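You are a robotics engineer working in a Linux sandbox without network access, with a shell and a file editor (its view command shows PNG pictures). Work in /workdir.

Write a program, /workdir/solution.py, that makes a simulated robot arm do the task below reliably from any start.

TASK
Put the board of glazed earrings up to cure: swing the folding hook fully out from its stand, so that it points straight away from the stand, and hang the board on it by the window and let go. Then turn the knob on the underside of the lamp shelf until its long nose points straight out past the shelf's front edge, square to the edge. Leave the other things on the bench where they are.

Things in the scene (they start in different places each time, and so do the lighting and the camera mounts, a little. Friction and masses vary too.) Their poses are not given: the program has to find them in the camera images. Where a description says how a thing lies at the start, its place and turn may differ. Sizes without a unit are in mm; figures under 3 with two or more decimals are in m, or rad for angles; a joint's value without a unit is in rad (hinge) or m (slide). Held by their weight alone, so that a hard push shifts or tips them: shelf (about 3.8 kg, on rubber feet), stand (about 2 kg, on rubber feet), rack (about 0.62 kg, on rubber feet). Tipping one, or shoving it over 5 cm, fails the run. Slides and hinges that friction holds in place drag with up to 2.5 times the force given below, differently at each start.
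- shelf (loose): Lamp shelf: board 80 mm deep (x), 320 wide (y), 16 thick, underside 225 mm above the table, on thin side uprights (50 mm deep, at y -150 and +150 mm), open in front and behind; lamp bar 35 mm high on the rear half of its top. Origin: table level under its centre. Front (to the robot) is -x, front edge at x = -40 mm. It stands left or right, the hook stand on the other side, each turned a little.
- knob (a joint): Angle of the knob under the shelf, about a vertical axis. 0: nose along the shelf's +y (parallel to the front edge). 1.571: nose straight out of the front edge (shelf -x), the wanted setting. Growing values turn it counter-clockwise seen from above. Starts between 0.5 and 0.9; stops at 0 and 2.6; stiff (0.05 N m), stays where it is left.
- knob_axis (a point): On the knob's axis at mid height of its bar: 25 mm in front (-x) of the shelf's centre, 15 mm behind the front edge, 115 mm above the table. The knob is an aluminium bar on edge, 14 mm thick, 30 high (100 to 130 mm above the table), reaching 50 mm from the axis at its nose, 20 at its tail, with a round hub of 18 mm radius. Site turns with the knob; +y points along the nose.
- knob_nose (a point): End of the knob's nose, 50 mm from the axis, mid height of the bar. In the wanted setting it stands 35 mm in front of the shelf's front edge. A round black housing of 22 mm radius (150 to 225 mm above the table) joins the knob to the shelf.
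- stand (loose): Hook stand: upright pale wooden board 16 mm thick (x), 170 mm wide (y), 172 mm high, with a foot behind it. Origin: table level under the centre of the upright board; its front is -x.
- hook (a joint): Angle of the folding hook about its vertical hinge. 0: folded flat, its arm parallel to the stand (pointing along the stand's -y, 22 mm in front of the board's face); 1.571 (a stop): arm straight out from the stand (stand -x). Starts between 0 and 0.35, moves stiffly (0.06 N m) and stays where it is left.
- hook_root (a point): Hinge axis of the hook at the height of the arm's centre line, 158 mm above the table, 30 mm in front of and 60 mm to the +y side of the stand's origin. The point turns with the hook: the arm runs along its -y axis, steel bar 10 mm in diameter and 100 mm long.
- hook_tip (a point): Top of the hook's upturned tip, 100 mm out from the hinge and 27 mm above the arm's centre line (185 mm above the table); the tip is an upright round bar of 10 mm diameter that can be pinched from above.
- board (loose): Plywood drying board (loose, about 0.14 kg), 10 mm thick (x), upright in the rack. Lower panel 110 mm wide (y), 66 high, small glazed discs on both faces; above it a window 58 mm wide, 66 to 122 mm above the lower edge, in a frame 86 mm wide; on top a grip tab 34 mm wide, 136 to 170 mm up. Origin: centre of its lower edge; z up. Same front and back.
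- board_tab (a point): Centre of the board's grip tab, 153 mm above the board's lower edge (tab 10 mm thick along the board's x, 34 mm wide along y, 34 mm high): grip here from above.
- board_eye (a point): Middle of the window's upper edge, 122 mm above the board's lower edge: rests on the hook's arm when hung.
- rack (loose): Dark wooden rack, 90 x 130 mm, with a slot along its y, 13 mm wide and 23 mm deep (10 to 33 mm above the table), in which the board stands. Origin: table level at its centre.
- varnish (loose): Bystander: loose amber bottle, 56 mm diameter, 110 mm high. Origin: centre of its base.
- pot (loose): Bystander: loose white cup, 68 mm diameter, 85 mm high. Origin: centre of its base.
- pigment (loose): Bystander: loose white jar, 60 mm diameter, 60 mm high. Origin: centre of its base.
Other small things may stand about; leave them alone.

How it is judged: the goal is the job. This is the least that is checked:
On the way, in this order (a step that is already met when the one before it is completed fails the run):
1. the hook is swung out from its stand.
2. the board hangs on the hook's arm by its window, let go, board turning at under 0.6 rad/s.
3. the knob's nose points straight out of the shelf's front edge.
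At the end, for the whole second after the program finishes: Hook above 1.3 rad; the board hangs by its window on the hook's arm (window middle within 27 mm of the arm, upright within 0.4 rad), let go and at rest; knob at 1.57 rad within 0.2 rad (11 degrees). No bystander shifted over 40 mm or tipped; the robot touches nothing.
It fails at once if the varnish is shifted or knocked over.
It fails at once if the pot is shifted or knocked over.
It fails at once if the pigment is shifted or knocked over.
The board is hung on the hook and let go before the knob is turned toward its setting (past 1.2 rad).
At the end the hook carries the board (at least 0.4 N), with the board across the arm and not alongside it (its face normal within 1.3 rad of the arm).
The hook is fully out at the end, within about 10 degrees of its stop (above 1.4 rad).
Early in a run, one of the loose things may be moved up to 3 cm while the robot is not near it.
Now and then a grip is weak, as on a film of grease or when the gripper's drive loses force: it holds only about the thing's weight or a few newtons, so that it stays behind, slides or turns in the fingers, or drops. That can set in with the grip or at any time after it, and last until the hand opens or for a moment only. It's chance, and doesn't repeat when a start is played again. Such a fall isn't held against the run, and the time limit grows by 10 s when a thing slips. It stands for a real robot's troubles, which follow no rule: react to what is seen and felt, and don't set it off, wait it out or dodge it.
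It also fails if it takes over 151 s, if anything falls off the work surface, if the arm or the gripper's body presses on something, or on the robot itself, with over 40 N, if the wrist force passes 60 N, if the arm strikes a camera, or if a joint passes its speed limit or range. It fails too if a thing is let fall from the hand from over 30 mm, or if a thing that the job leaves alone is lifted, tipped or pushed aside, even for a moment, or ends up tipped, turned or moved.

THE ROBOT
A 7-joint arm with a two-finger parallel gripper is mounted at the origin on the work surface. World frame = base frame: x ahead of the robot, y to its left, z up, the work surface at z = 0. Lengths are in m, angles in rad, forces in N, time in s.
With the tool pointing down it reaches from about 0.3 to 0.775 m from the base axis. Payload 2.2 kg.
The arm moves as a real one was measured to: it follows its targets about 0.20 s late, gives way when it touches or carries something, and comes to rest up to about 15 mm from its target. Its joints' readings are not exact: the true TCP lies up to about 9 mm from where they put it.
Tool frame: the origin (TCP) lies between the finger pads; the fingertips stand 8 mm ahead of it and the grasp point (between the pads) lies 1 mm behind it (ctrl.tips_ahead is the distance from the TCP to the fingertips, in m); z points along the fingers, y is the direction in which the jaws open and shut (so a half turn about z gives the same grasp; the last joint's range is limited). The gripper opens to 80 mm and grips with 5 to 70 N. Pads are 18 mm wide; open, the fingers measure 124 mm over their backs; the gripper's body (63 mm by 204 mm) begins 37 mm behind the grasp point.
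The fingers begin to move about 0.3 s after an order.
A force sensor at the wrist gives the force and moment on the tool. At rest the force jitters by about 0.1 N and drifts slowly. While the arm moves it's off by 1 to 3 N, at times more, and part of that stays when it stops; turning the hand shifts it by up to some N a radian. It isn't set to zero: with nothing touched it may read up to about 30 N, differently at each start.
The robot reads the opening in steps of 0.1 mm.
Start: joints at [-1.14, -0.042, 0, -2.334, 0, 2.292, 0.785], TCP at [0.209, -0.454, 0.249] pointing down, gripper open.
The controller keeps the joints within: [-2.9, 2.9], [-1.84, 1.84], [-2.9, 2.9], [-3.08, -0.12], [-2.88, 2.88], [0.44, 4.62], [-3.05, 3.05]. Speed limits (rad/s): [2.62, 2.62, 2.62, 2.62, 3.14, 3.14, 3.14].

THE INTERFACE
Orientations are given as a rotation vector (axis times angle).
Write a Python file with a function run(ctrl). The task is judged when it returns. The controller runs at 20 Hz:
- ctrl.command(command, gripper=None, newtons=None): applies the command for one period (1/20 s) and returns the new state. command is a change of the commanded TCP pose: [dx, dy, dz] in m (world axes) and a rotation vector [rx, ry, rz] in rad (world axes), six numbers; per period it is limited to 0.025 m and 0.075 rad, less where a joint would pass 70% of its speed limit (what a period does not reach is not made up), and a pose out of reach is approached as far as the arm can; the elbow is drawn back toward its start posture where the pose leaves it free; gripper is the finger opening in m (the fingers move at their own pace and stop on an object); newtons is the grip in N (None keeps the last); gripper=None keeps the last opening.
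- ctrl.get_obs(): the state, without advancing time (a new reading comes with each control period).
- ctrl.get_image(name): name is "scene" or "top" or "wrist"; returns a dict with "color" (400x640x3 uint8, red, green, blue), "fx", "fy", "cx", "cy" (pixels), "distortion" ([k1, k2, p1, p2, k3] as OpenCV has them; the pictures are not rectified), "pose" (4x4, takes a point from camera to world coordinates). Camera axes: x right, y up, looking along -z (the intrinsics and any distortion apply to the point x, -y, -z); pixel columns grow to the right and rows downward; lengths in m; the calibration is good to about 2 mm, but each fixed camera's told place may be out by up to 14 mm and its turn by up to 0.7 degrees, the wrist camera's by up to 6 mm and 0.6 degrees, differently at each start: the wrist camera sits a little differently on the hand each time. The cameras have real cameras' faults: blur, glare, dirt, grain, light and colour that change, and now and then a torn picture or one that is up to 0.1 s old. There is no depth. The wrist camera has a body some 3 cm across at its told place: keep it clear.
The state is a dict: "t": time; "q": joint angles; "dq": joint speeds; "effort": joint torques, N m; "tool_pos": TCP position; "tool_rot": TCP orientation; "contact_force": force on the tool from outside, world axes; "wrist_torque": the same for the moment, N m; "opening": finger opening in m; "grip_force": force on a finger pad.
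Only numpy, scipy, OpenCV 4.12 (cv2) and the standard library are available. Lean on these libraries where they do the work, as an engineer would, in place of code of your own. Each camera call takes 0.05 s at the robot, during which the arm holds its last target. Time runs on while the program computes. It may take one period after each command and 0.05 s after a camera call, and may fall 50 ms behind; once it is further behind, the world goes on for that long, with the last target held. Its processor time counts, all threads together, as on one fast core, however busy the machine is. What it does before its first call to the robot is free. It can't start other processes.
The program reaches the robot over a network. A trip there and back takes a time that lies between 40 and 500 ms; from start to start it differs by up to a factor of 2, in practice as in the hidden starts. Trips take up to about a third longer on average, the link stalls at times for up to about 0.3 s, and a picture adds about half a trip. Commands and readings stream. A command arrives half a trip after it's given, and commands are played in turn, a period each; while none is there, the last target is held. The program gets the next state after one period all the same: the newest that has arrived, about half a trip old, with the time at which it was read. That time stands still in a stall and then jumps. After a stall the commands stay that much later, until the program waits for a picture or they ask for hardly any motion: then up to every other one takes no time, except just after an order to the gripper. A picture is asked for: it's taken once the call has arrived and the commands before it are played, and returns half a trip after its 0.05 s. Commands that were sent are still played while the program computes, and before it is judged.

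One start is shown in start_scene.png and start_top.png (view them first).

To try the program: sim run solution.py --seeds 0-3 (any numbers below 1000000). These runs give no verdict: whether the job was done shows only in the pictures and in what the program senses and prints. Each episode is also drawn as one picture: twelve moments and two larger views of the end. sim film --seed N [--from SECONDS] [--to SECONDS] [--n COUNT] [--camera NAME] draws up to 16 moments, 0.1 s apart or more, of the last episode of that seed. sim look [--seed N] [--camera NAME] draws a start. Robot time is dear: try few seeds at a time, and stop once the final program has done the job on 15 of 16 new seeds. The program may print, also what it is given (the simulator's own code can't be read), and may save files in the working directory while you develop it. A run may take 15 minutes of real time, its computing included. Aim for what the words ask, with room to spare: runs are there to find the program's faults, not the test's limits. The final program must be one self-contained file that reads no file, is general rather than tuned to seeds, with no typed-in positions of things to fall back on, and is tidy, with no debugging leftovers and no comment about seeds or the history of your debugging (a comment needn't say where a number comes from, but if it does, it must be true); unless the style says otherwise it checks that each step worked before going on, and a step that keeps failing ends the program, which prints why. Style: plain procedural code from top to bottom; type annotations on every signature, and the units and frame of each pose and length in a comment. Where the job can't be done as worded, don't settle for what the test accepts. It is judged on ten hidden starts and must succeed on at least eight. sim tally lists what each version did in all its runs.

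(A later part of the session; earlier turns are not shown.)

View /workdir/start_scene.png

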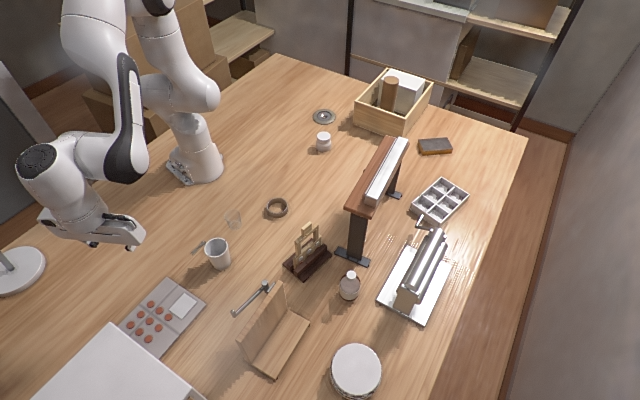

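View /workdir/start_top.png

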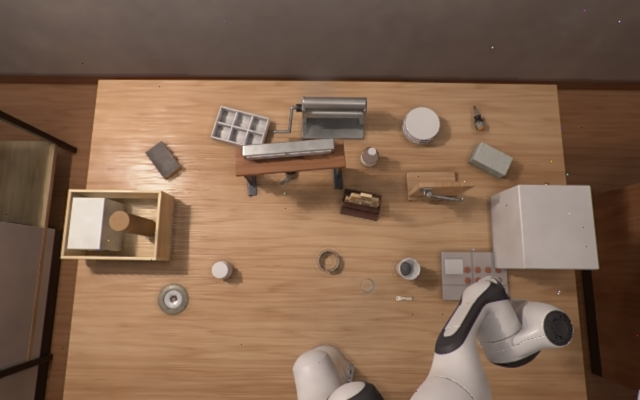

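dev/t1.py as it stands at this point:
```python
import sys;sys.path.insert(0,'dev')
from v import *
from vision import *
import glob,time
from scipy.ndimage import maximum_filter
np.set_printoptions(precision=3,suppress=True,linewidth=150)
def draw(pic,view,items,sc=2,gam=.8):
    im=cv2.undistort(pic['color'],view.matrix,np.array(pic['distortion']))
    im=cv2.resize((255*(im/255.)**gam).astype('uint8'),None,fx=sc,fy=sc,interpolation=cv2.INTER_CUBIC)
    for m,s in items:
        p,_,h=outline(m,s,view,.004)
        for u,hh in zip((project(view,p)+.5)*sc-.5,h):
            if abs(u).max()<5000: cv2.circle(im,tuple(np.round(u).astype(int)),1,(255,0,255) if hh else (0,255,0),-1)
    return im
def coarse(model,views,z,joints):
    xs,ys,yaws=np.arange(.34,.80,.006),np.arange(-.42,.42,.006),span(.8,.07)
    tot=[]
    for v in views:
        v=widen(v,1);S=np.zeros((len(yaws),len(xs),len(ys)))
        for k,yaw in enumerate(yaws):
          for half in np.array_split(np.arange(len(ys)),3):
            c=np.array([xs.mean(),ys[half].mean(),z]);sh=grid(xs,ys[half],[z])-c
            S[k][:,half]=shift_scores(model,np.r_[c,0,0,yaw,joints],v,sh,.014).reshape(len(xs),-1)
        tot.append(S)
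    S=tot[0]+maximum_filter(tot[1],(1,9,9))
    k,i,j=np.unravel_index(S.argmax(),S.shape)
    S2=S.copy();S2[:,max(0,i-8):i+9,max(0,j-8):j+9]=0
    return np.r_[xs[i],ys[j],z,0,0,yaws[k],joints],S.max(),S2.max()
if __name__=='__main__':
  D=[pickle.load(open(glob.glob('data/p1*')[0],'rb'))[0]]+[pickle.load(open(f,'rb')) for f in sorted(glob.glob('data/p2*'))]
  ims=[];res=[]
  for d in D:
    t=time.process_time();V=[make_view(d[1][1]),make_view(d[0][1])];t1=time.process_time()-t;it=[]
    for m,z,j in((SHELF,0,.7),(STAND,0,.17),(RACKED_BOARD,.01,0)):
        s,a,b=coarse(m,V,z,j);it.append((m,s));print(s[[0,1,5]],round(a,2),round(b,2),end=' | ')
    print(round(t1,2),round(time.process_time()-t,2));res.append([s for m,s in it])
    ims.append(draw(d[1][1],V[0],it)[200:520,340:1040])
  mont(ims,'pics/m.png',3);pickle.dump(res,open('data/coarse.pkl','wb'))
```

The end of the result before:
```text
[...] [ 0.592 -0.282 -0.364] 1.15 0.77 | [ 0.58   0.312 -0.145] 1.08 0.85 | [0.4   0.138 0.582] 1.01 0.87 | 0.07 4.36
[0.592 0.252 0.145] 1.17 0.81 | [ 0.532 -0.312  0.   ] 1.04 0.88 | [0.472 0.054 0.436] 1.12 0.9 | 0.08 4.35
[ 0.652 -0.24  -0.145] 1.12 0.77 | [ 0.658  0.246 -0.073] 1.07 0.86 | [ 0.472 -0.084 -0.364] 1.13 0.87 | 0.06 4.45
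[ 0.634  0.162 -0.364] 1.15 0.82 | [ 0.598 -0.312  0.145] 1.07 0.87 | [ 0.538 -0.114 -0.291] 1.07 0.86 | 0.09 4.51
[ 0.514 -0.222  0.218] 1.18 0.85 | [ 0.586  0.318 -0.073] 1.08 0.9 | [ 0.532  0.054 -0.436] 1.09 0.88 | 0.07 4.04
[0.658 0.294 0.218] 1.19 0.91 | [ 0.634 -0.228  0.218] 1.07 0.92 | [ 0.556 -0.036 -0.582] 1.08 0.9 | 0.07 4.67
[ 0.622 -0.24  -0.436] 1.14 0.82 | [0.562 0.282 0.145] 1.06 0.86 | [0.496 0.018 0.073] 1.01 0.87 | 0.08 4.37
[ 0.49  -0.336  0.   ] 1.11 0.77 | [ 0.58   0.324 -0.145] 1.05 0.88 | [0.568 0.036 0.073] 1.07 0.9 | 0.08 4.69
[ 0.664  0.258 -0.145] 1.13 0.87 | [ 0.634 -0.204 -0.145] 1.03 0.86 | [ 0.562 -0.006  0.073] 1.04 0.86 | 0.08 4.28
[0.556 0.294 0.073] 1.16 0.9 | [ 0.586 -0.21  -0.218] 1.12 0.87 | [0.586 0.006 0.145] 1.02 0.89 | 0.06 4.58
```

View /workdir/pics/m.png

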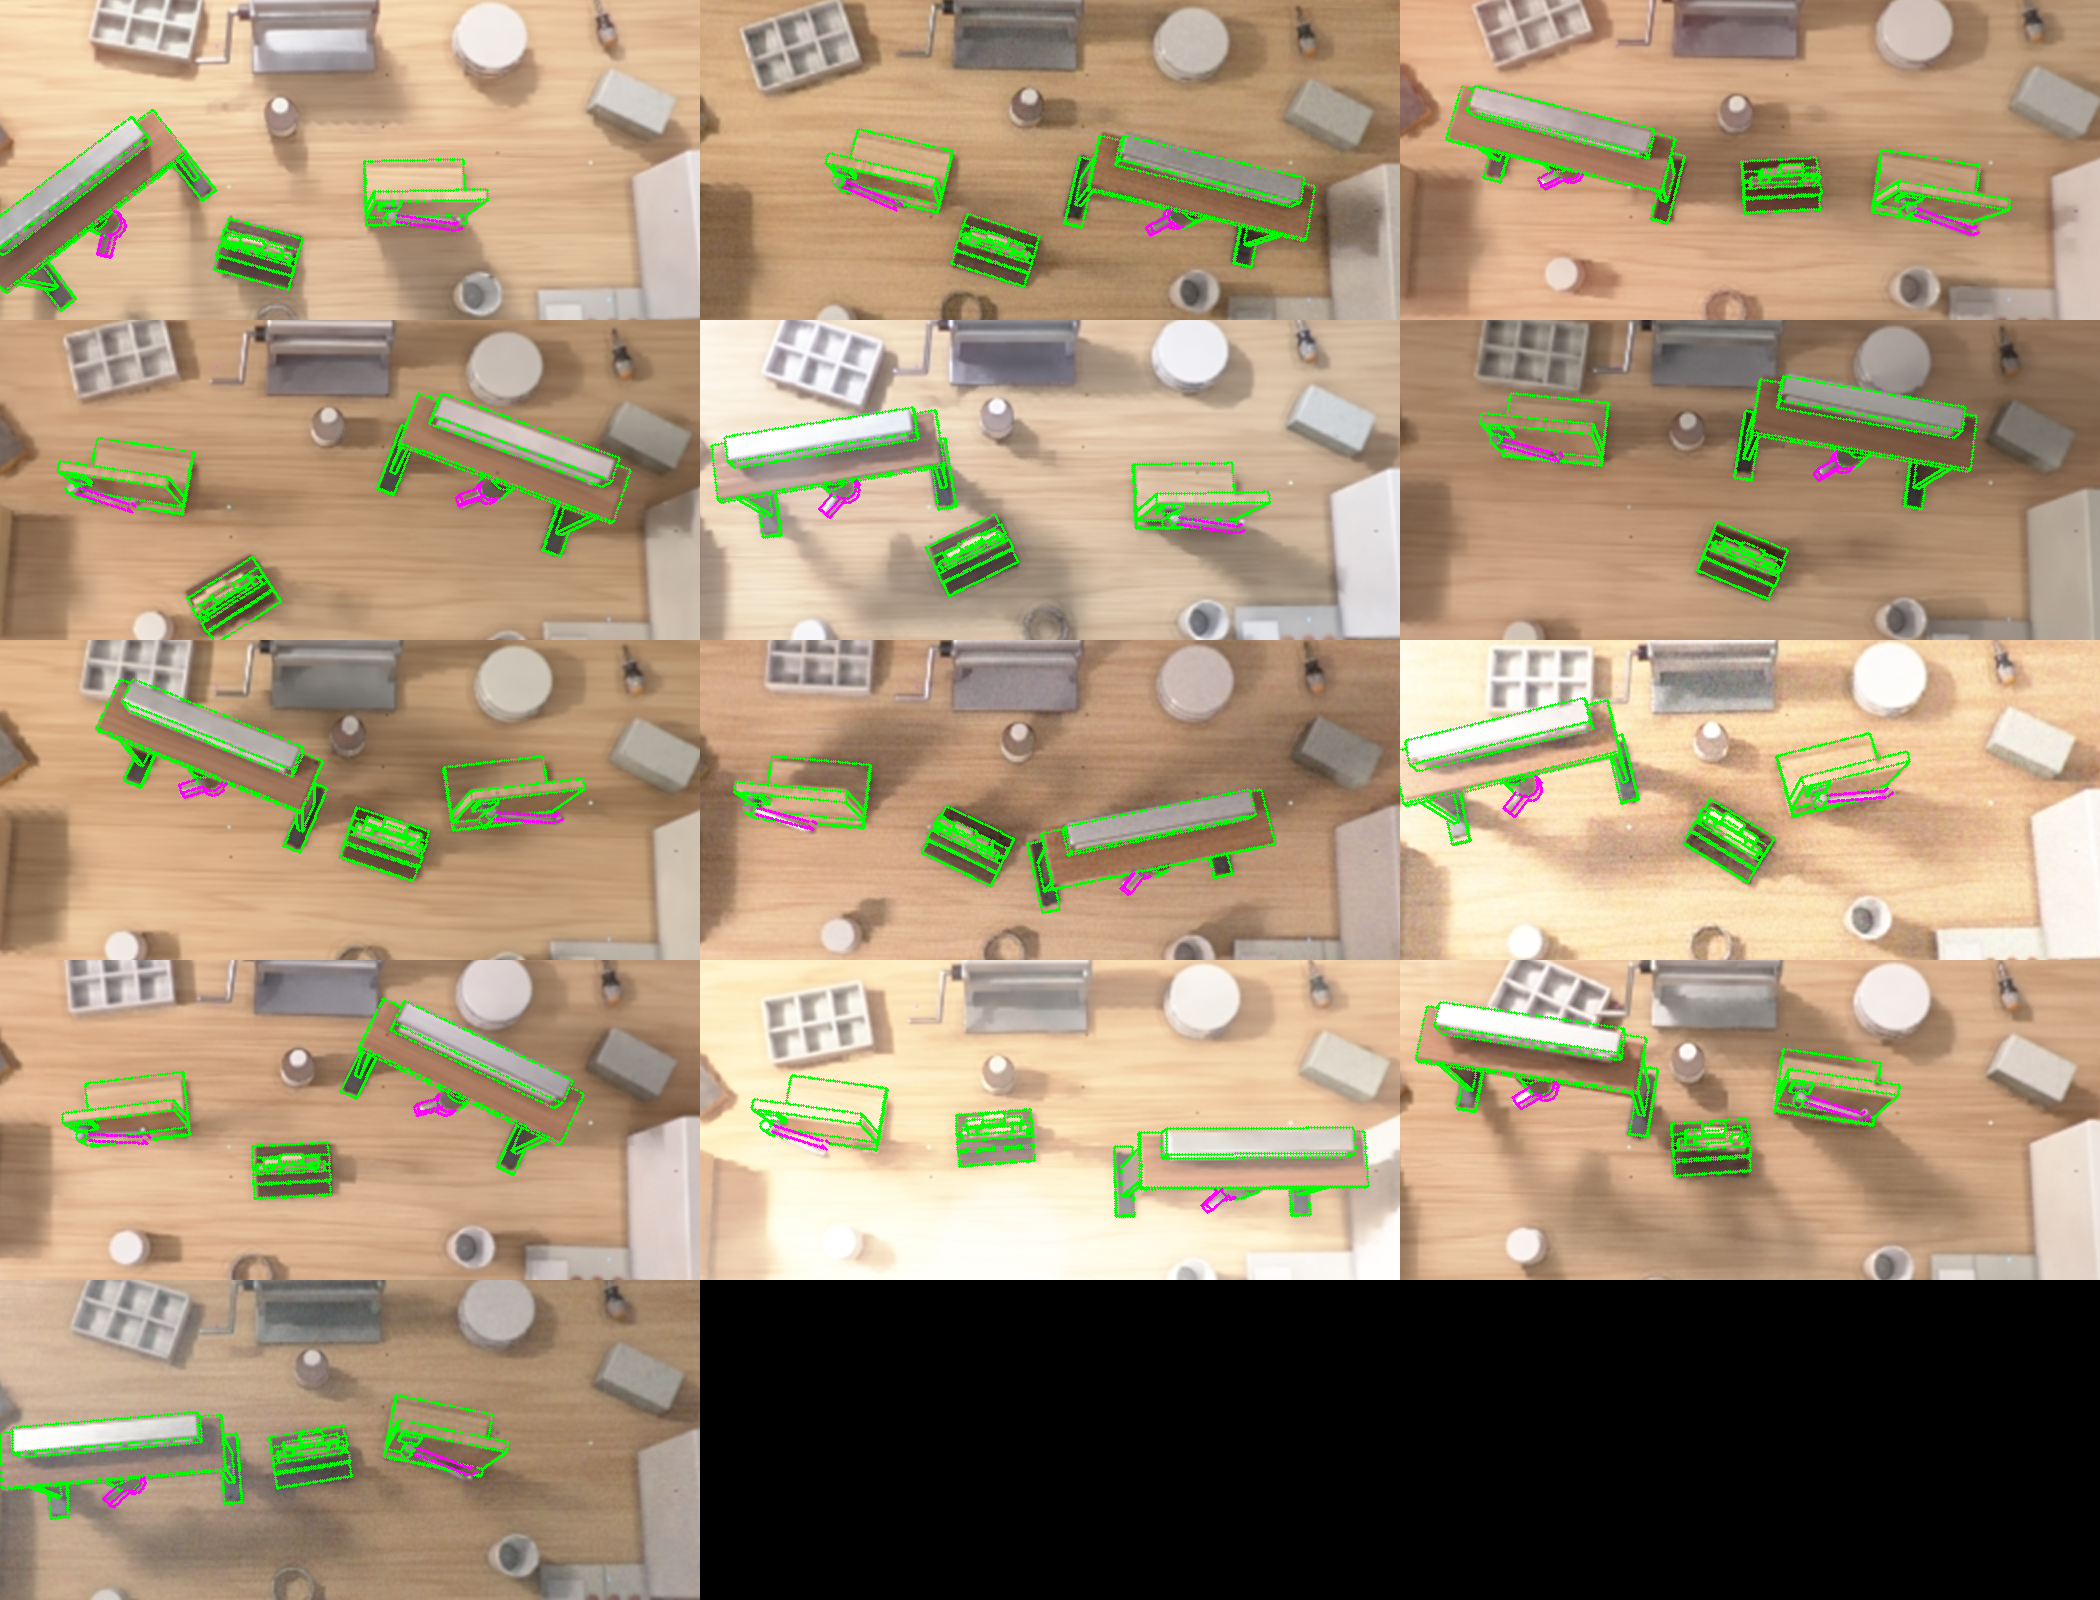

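```bash
cd /workdir; cat > dev/t2.py <<'E'
import sys;sys.path.insert(0,'dev')
from t1 import *
D=[pickle.load(open(glob.glob('data/p1*')[0],'rb'))[0]]+[pickle.load(open(f,'rb')) for f in sorted(glob.glob('data/p2*'))]
def tp(ob):
    T=np.eye(4);T[:3,:3]=Rotation.from_rotvec(ob['tool_rot']).as_matrix();T[:3,3]=ob['tool_pos'];return T
V=[]
for d in D:
    v=make_view(d[2][1]);V.append(v._replace(pose=np.linalg.inv(tp(d[2][2]))@v.pose))
def segs(g):
    W,B,Z2,T0,T1,I,X2=g
    E=[((8.7,2,8),(8.7,11,8)),((8.7,W,6),(8.7,W,Z2+1)),((8.7,B,7),(8.7,B,Z2+1)),((8.7,3,Z2),(8.7,8,Z2)),((8.7,T0,Z2-1),(10,T1,-24)),((-3,I,4),(-4,I,-1)),((8,1+X2,7),(4,1+X2,7))]
    return [np.array([[x,s*(40.23+y),z] for x,y,z in e])*MM for s in(-1,1) for e in E]
def samp(g):
    E=np.array(segs(g));n=[8,8,8,5,16,4,3]*2
    P=np.vstack([e[0]+np.linspace(0,1,k)[:,None]*(e[1]-e[0]) for e,k in zip(E,n)])
    T=np.vstack([np.tile((e[1]-e[0])/np.linalg.norm(e[1]-e[0]),(k,1)) for e,k in zip(E,n)]);return P,T
g=np.array([13.5,9.5,-9,14.5,22,0,0.]);O=[]
for v in V:
    P,T=samp(g);sh=grid(*[span(.007,.0007)]*3);w=widen(v,1)
    sc=edge_strength(w.edges,project(v,P[:,None]+sh),edge_normals(v,P,T)[1]).mean(0);O.append(sh[sc.argmax()])
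O=np.array(O);print(O*1e3)
for reach in(6,5,4,3,3,2,2):
    P,T=samp(g);M=[match_edges(v,P+o,T,reach) for v,o in zip(V,O)]
    def f(x):
        P,_=samp(x[:7]);o=x[7:].reshape(-1,3)
        return np.hstack([w*((project(v,P+oo*MM)-px)*n).sum(1) for v,oo,(px,n,w) in zip(V,o,M)]+[o.ravel()/3])
    r=least_squares(f,np.r_[g,O.ravel()*1e3],loss='soft_l1',f_scale=.5);g=r.x[:7];O=r.x[7:].reshape(-1,3)*MM
print(g,O*1e3,O.mean(0)*1e3,np.linalg.norm(O,axis=1)*1e3,[round(m[2].mean(),2) for m in M])
ims=[]
for d,v,o in zip(D,V,O):
    im=draw(d[2][1],v,[],3,.6)
    for u in (project(v,samp(g)[0]+o)+.5)*3: cv2.circle(im,tuple(u.astype(int)),1,(0,255,0),-1)
    ims.append(np.hstack([im[870:,270:780],im[870:,1290:1800]]))
mont(ims[:8],'pics/m.png',2)
E
python3 dev/t2.py
```

View /workdir/pics/m.png

```text
[[-2.1 -3.5  0.7]
 [-4.9  0.7  2.8]
 [-6.3  2.1  2.8]
 [ 0.  -2.8  2.1]
 [-2.1  2.1  7. ]
 [-7.  -1.4  1.4]
 [-6.3 -0.7  2.8]
 [-6.3  3.5  0. ]
 [-7.   3.5  2.8]
 [-4.2 -3.5  4.9]
 [-4.9  1.4  2.8]
 [-4.9  1.4  2.1]
 [-7.   4.2  2.1]]
[11.2    6.521 -7.074 10.697 20.134 -0.628 -0.878] [[ 1.437 -4.02  -3.947]
 [-0.822 -0.089 -2.743]
 [-2.752  0.876 -1.935]
 [ 2.778 -3.143 -0.757]
 [ 0.358  1.773  3.926]
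 [-4.61  -2.161 -1.473]
 [-2.834 -1.127 -1.361]
 [-2.505  2.715 -4.761]
 [-3.334  2.86  -1.513]
 [ 0.071 -3.649 -1.058]
 [-1.074  0.627 -1.562]
 [-0.861  0.222 -3.418]
 [-3.547  3.307 -2.224]] [-1.361 -0.139 -1.756] [5.814 2.865 3.477 4.263 4.323 5.3   3.34  6.025 4.646 3.8   1.997 3.532 5.335] [np.float32(0.4), np.float32(0.38), np.float32(0.53), np.float32(0.51), np.float32(0.58), np.float32(0.51), np.float32(0.56), np.float32(0.49), np.float32(0.55), np.float32(0.44), np.float32(0.38), np.float32(0.52), np.float32(0.53)]
```

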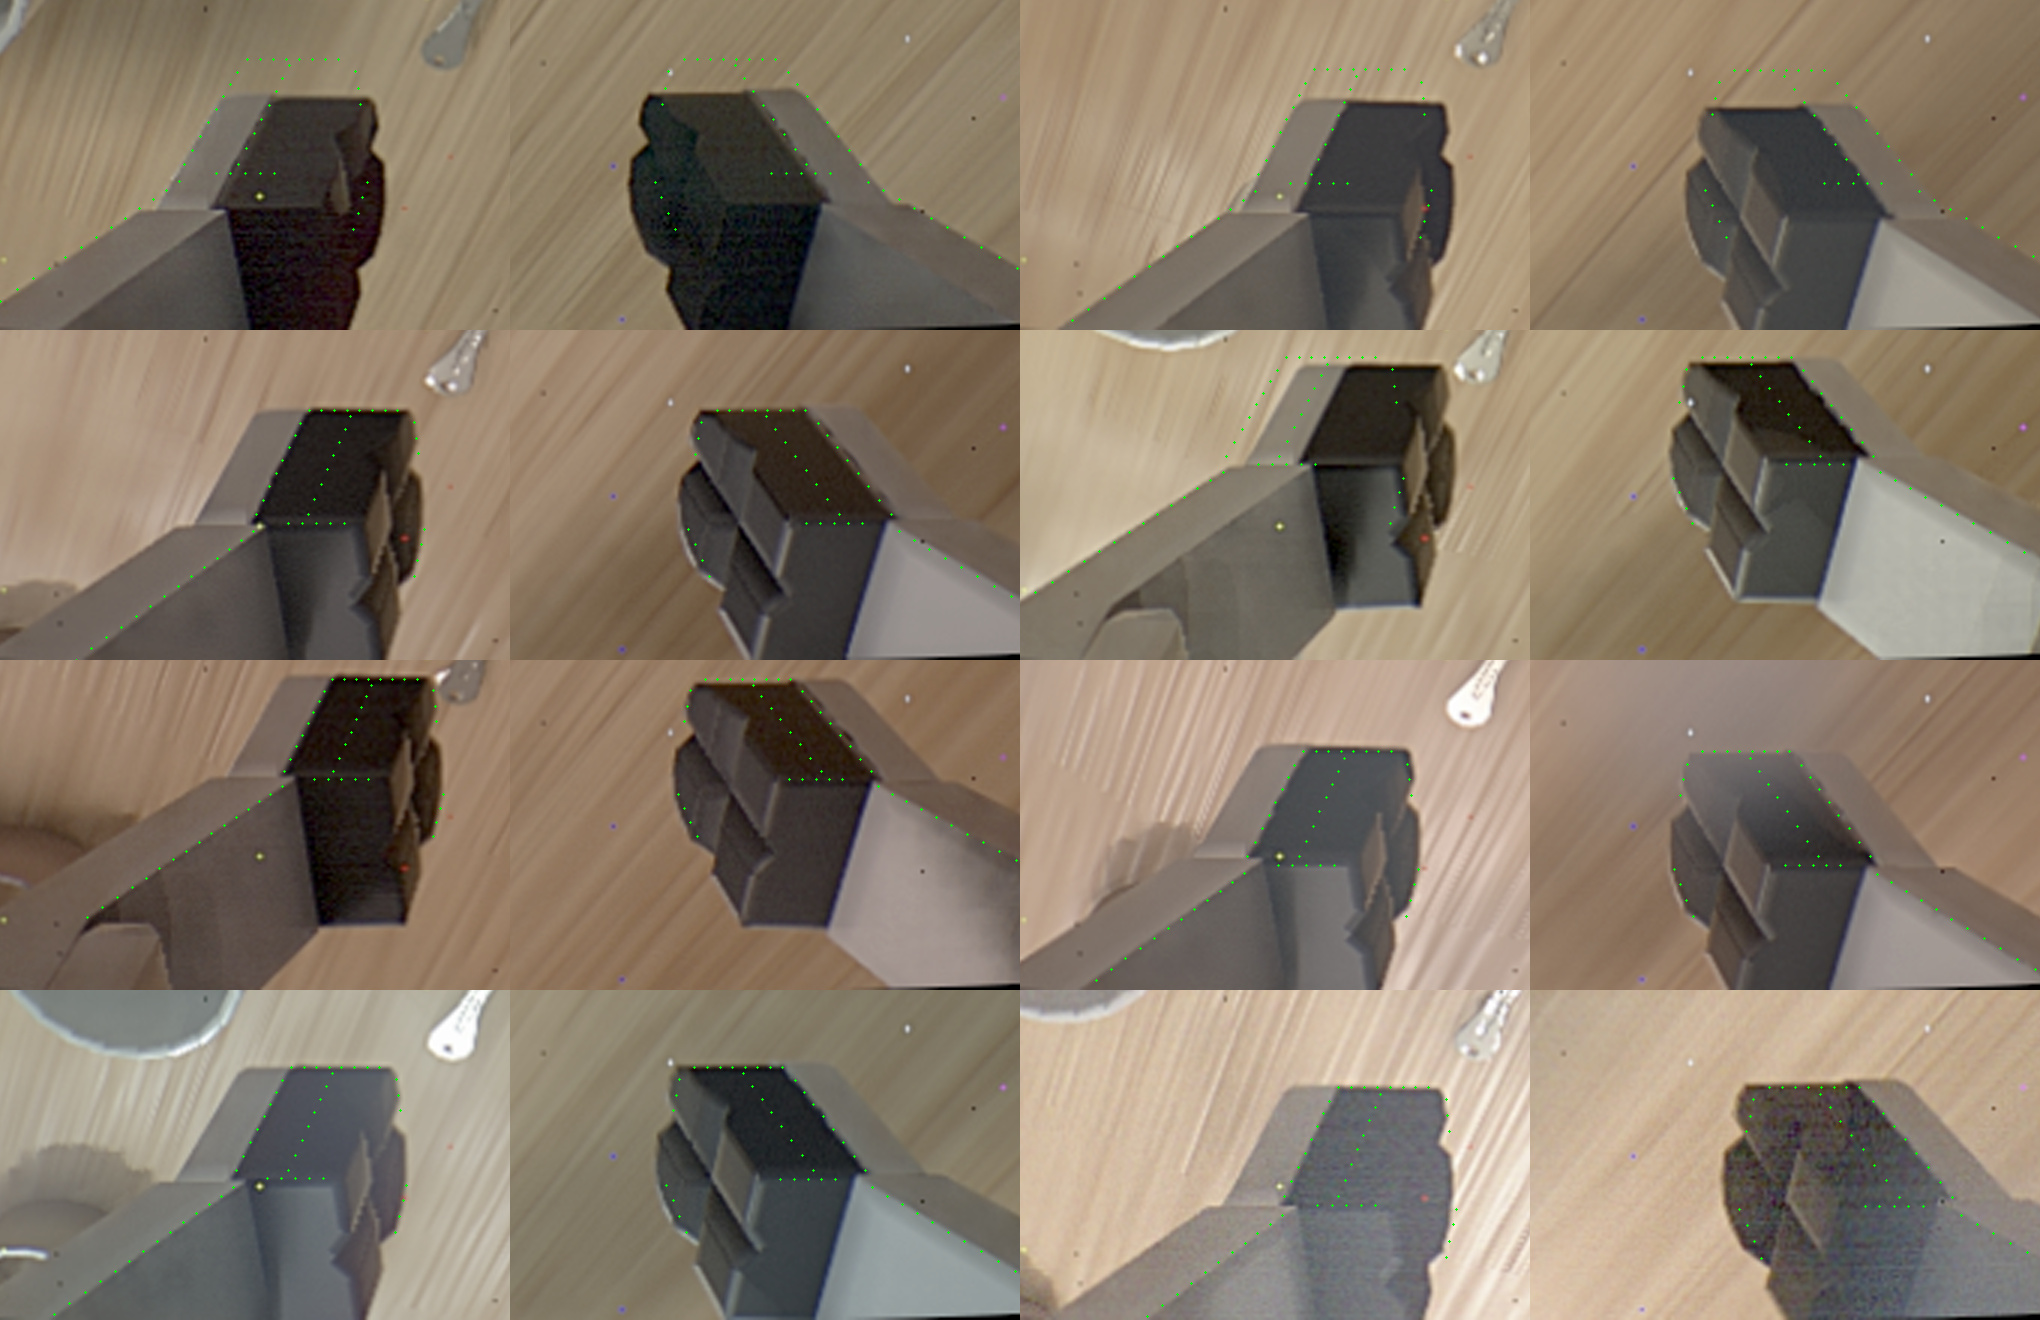

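```bash
cd /workdir; python3 - <<'E'
s=open('dev/t2.py').read()
a=s.index('def segs');b=s.index('O=[]')
s=s[:a]+'''def segs(g):
    W,B,Z2,T0,T1,T2,T3,I,I2,X0,B2=g
    E=[((X0,2,8),(X0,13,8)),((X0,W,6),(X0,W,Z2+1)),((X0,B,7),(X0,B,Z2+1)),((X0,3,Z2),(X0,10,Z2)),((X0,T0,Z2-1),(X0+1,T1,-22)),((X0,T2,Z2-1),(X0+1,T3,-22)),((-3,I,3),(-3,I,-1)),((8,I2,7),(4,I2,7)),((7,B2,Z2),(-3,B2,Z2))]
    return [np.array([[x,s*(40.23+y),z] for x,y,z in e])*MM for s in(-1,1) for e in E]
def samp(g):
    E=np.array(segs(g));n=[12,8,8,6,12,12,4,3,6]*2
    P=np.vstack([e[0]+np.linspace(0,1,k)[:,None]*(e[1]-e[0]) for e,k in zip(E,n)])
    T=np.vstack([np.tile((e[1]-e[0])/np.linalg.norm(e[1]-e[0]),(k,1)) for e,k in zip(E,n)]);return P,T
g=np.array([15.6,11.2,-7.3,17.5,25,11.2,19,-.6,0,8.7,10.5]);'''+s[b:]
s=s.replace('x[:7]','x[:11]').replace('x[7:]','x[11:]').replace('span(.007,.0007)','span(.009,.0006)').replace('[o.ravel()/3]','[o.ravel()/3,o.mean(0)*5]').replace("print(O*1e3)\n","\n")
open('dev/t2.py','w').write(s)
E
python3 dev/t2.py
```

View /workdir/pics/m.png

```text
[13.944  8.997 -6.539 15.946 24.83   8.45  17.307 -0.951 -1.413 11.533  7.773] [[-4.951 -3.748 -4.751]
 [-7.376  0.538 -3.38 ]
 [-2.208  0.482 -5.929]
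 [-2.018  0.454  0.994]
 [ 0.876  1.368 -0.533]
 [-4.124 -2.422 -5.221]
 [-2.496 -1.488 -5.082]
 [-2.344  2.149 -8.128]
 [-2.926  2.397 -5.311]
 [-6.61  -3.354 -1.042]
 [-7.656  1.31  -2.095]
 [-0.586 -0.202 -7.042]
 [-2.982  2.827 -6.246]] [-3.492  0.024 -4.136] [7.819 8.132 6.345 2.295 1.71  7.08  5.854 8.728 6.52  7.485 8.045 7.069 7.476] [np.float32(0.59), np.float32(0.57), np.float32(0.58), np.float32(0.64), np.float32(0.63), np.float32(0.56), np.float32(0.6), np.float32(0.53), np.float32(0.58), np.float32(0.62), np.float32(0.59), np.float32(0.59), np.float32(0.59)]
```

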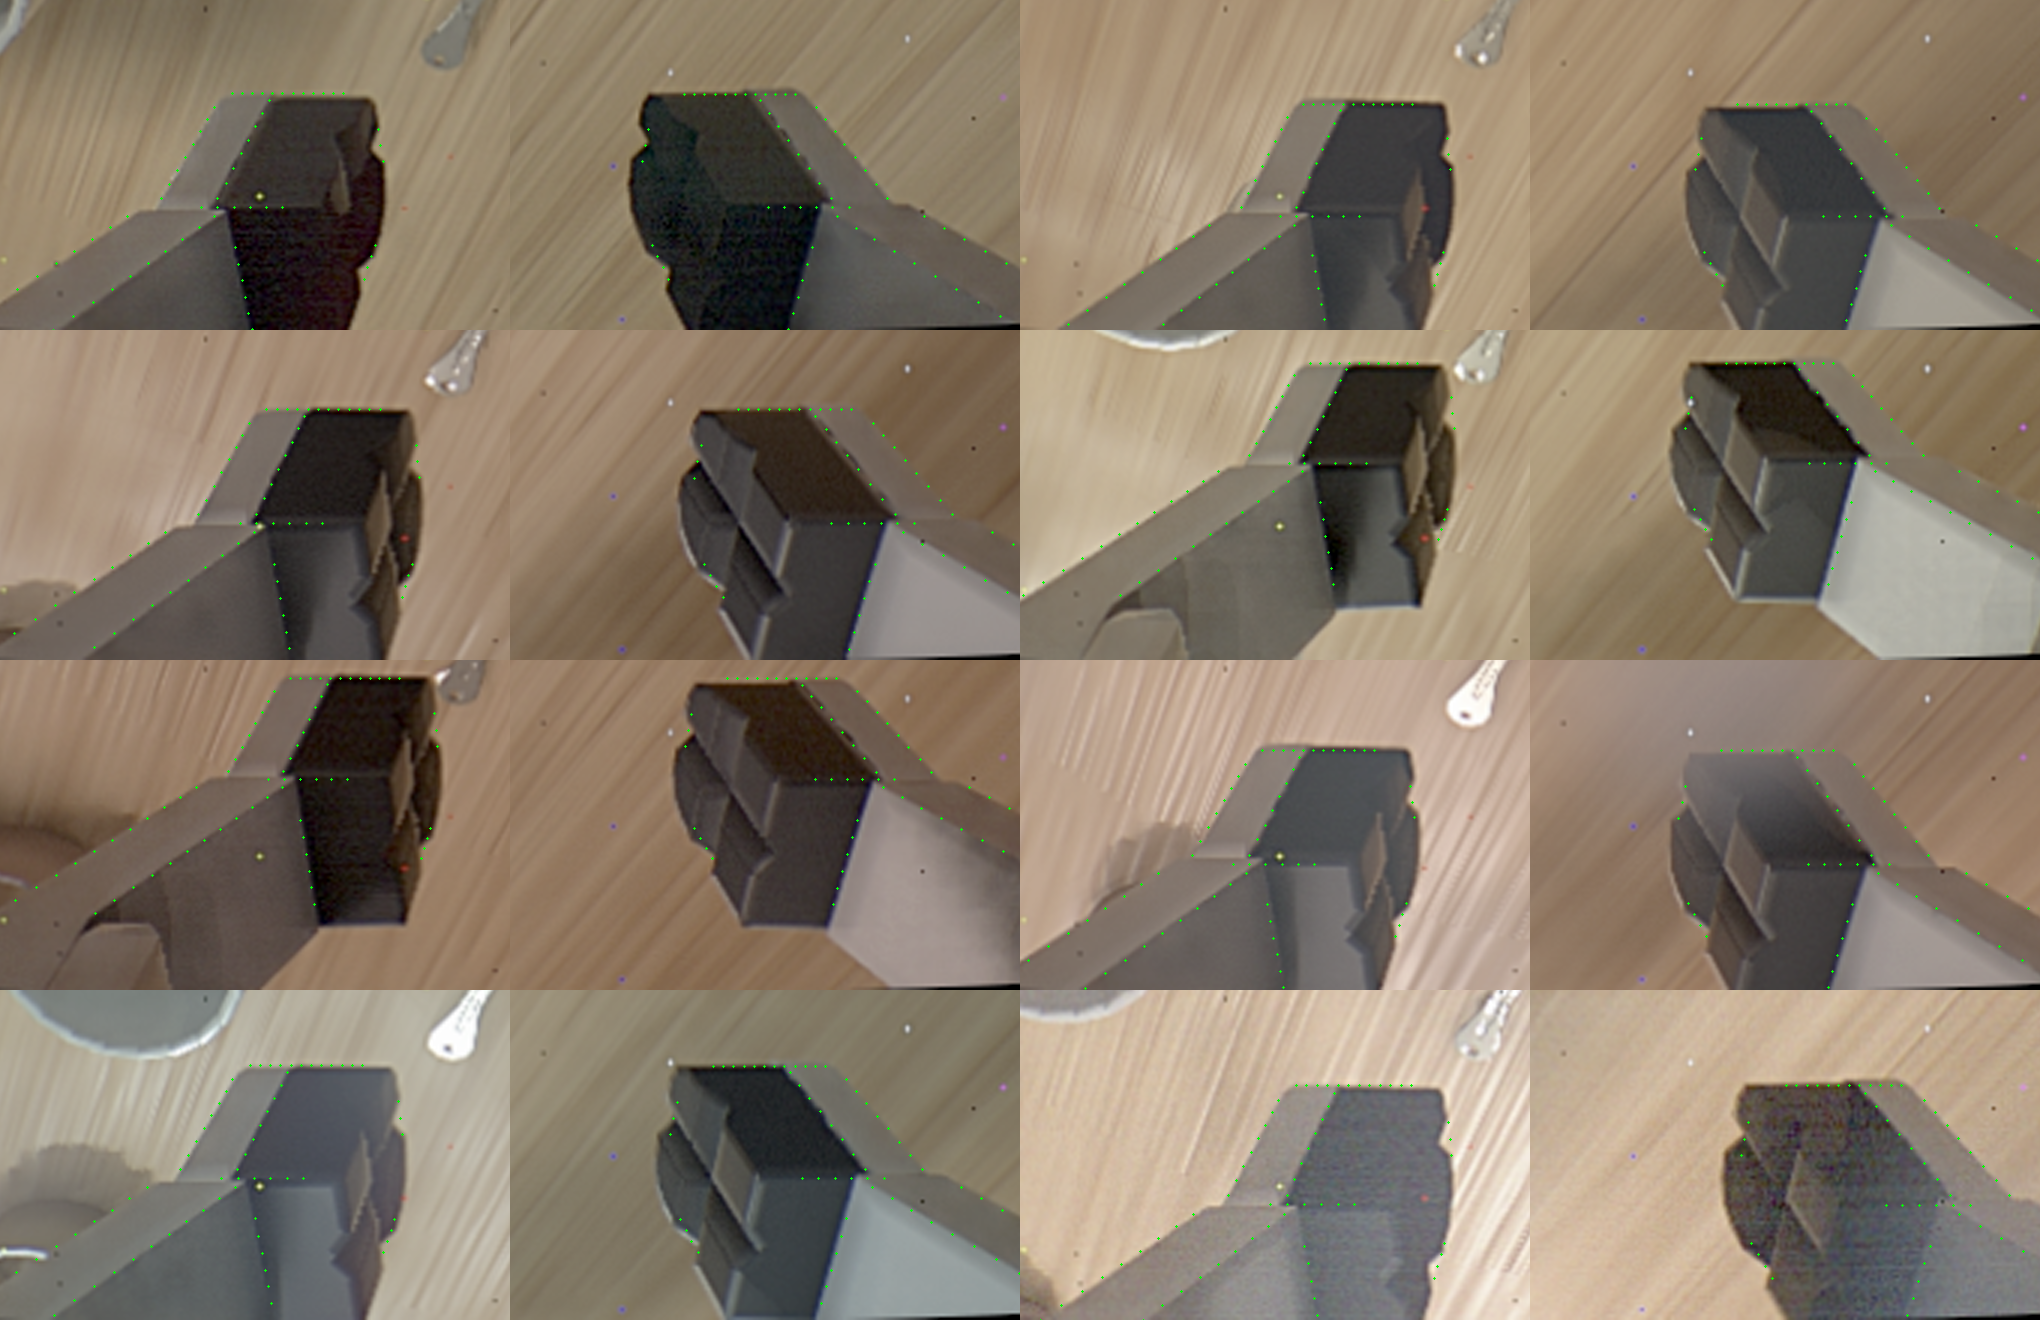

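```bash
cd /workdir; cat >> dev/t2.py <<'E'
P0,T0=samp(g);M0=[match_edges(v,P0+o,T0,2.5) for v,o in zip(V,O)]
def segs(g):
    W,B,Z2,T0,T1,T2,T3,I,I2,Z,B2,B3,W2=g;X0=8.7
    E=[((X0,2,Z),(X0,13,Z)),((X0,W,Z-2),(X0,W2,Z2+1)),((X0,B,Z-1),(X0,B3,Z2+1)),((X0,3,Z2),(X0,10,Z2)),((X0,T0,Z2-1),(X0+1,T1,-22)),((X0,T2,Z2-1),(X0+1,T3,-22)),((-3,I,3),(-3,I,-1)),((8,I2,7),(4,I2,7)),((7,B2,Z2),(-3,B2,Z2))]
    return [np.array([[x,s*(40.23+y),z] for x,y,z in e])*MM for s in(-1,1) for e in E]
keep=np.hstack([np.full(k,i not in(6,7)) for i,k in enumerate([12,8,8,6,12,12,4,3,6])]*2)
g=np.array([15,10,-8,17,25,10,19,0,0,8,9,10,15.]);o=np.zeros((13,4));M=M0
def vw(v,oo): 
    p=v.pose@frame(yaw=oo[3]*.01);p[:3,3]-=oo[:3]*MM;return v._replace(pose=p)
for it in range(5):
    def f(x):
        P,_=samp(x[:13]);o=x[13:].reshape(-1,4);o=o-o.mean(0)
        return np.hstack([keep*w*((project(vw(v,oo),P)-px)*n).sum(1) for v,oo,(px,n,w) in zip(V,o,M)]+[o.ravel()/3])
    r=least_squares(f,np.r_[g,o.ravel()],loss='soft_l1',f_scale=.5);g=r.x[:13];o=r.x[13:].reshape(-1,4);o=o-o.mean(0)
    P,T=samp(g);M=[match_edges(vw(v,oo),P,T,2.5) for v,oo in zip(V,o)]
print(g,o,np.linalg.norm(o[:,:3],axis=1),[round(float(m[2][keep].mean()),2) for m in M],np.sqrt((r.fun**2).mean()))
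print(np.array(segs(g)[9:])*1e3-[0,40.23,0])
E
python3 dev/t2.py | tail -45
```

```text
 [-2.344  2.149 -8.128]
 [-2.926  2.397 -5.311]
 [-6.61  -3.354 -1.042]
 [-7.656  1.31  -2.095]
 [-0.586 -0.202 -7.042]
 [-2.982  2.827 -6.246]] [-3.492  0.024 -4.136] [7.819 8.132 6.345 2.295 1.71  7.08  5.854 8.728 6.52  7.485 8.045 7.069 7.476] [np.float32(0.59), np.float32(0.57), np.float32(0.58), np.float32(0.64), np.float32(0.63), np.float32(0.56), np.float32(0.6), np.float32(0.53), np.float32(0.58), np.float32(0.62), np.float32(0.59), np.float32(0.59), np.float32(0.59)]
[ 13.423   8.462 -11.297  15.448  20.958   7.998  13.557  -0.     -0.      3.051   7.378   8.7    13.502] [[-1.515 -4.099 -0.588  0.46 ]
 [-3.743  1.029  0.71  -0.642]
 [ 1.25   0.222 -1.82   0.331]
 [ 1.383 -0.033  5.192  0.588]
 [ 4.441  1.696  3.465 -0.494]
 [-0.572 -1.875 -1.007 -0.711]
 [ 0.947 -1.806 -0.989  0.364]
 [ 1.025  1.749 -3.837  0.478]
 [ 0.527  2.384 -1.128 -0.032]
 [-3.16  -3.783  3.073  0.558]
 [-3.983  1.76   1.901 -0.652]
 [ 2.846 -0.314 -2.824  0.133]
 [ 0.554  3.07  -2.148 -0.381]] [4.409 3.947 2.219 5.373 5.883 2.204 2.266 4.34  2.69  5.809 4.752 4.022 3.788] [0.68, 0.66, 0.65, 0.67, 0.66, 0.64, 0.65, 0.6, 0.66, 0.67, 0.66, 0.64, 0.66] 0.25604724766526277
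[[[  8.7     2.      3.051]
  [  8.7    13.      3.051]]

 [[  8.7    13.423   1.051]
  [  8.7    13.502 -10.297]]

 [[  8.7     8.462   2.051]
  [  8.7     8.7   -10.297]]

 [[  8.7     3.    -11.297]
  [  8.7    10.    -11.297]]

 [[  8.7    15.448 -12.297]
  [  9.7    20.958 -22.   ]]

 [[  8.7     7.998 -12.297]
  [  9.7    13.557 -22.   ]]

 [[ -3.     -0.      3.   ]
  [ -3.     -0.     -1.   ]]

 [[  8.     -0.      7.   ]
  [  4.     -0.      7.   ]]

 [[  7.      7.378 -11.297]
  [ -3.      7.378 -11.297]]]
```

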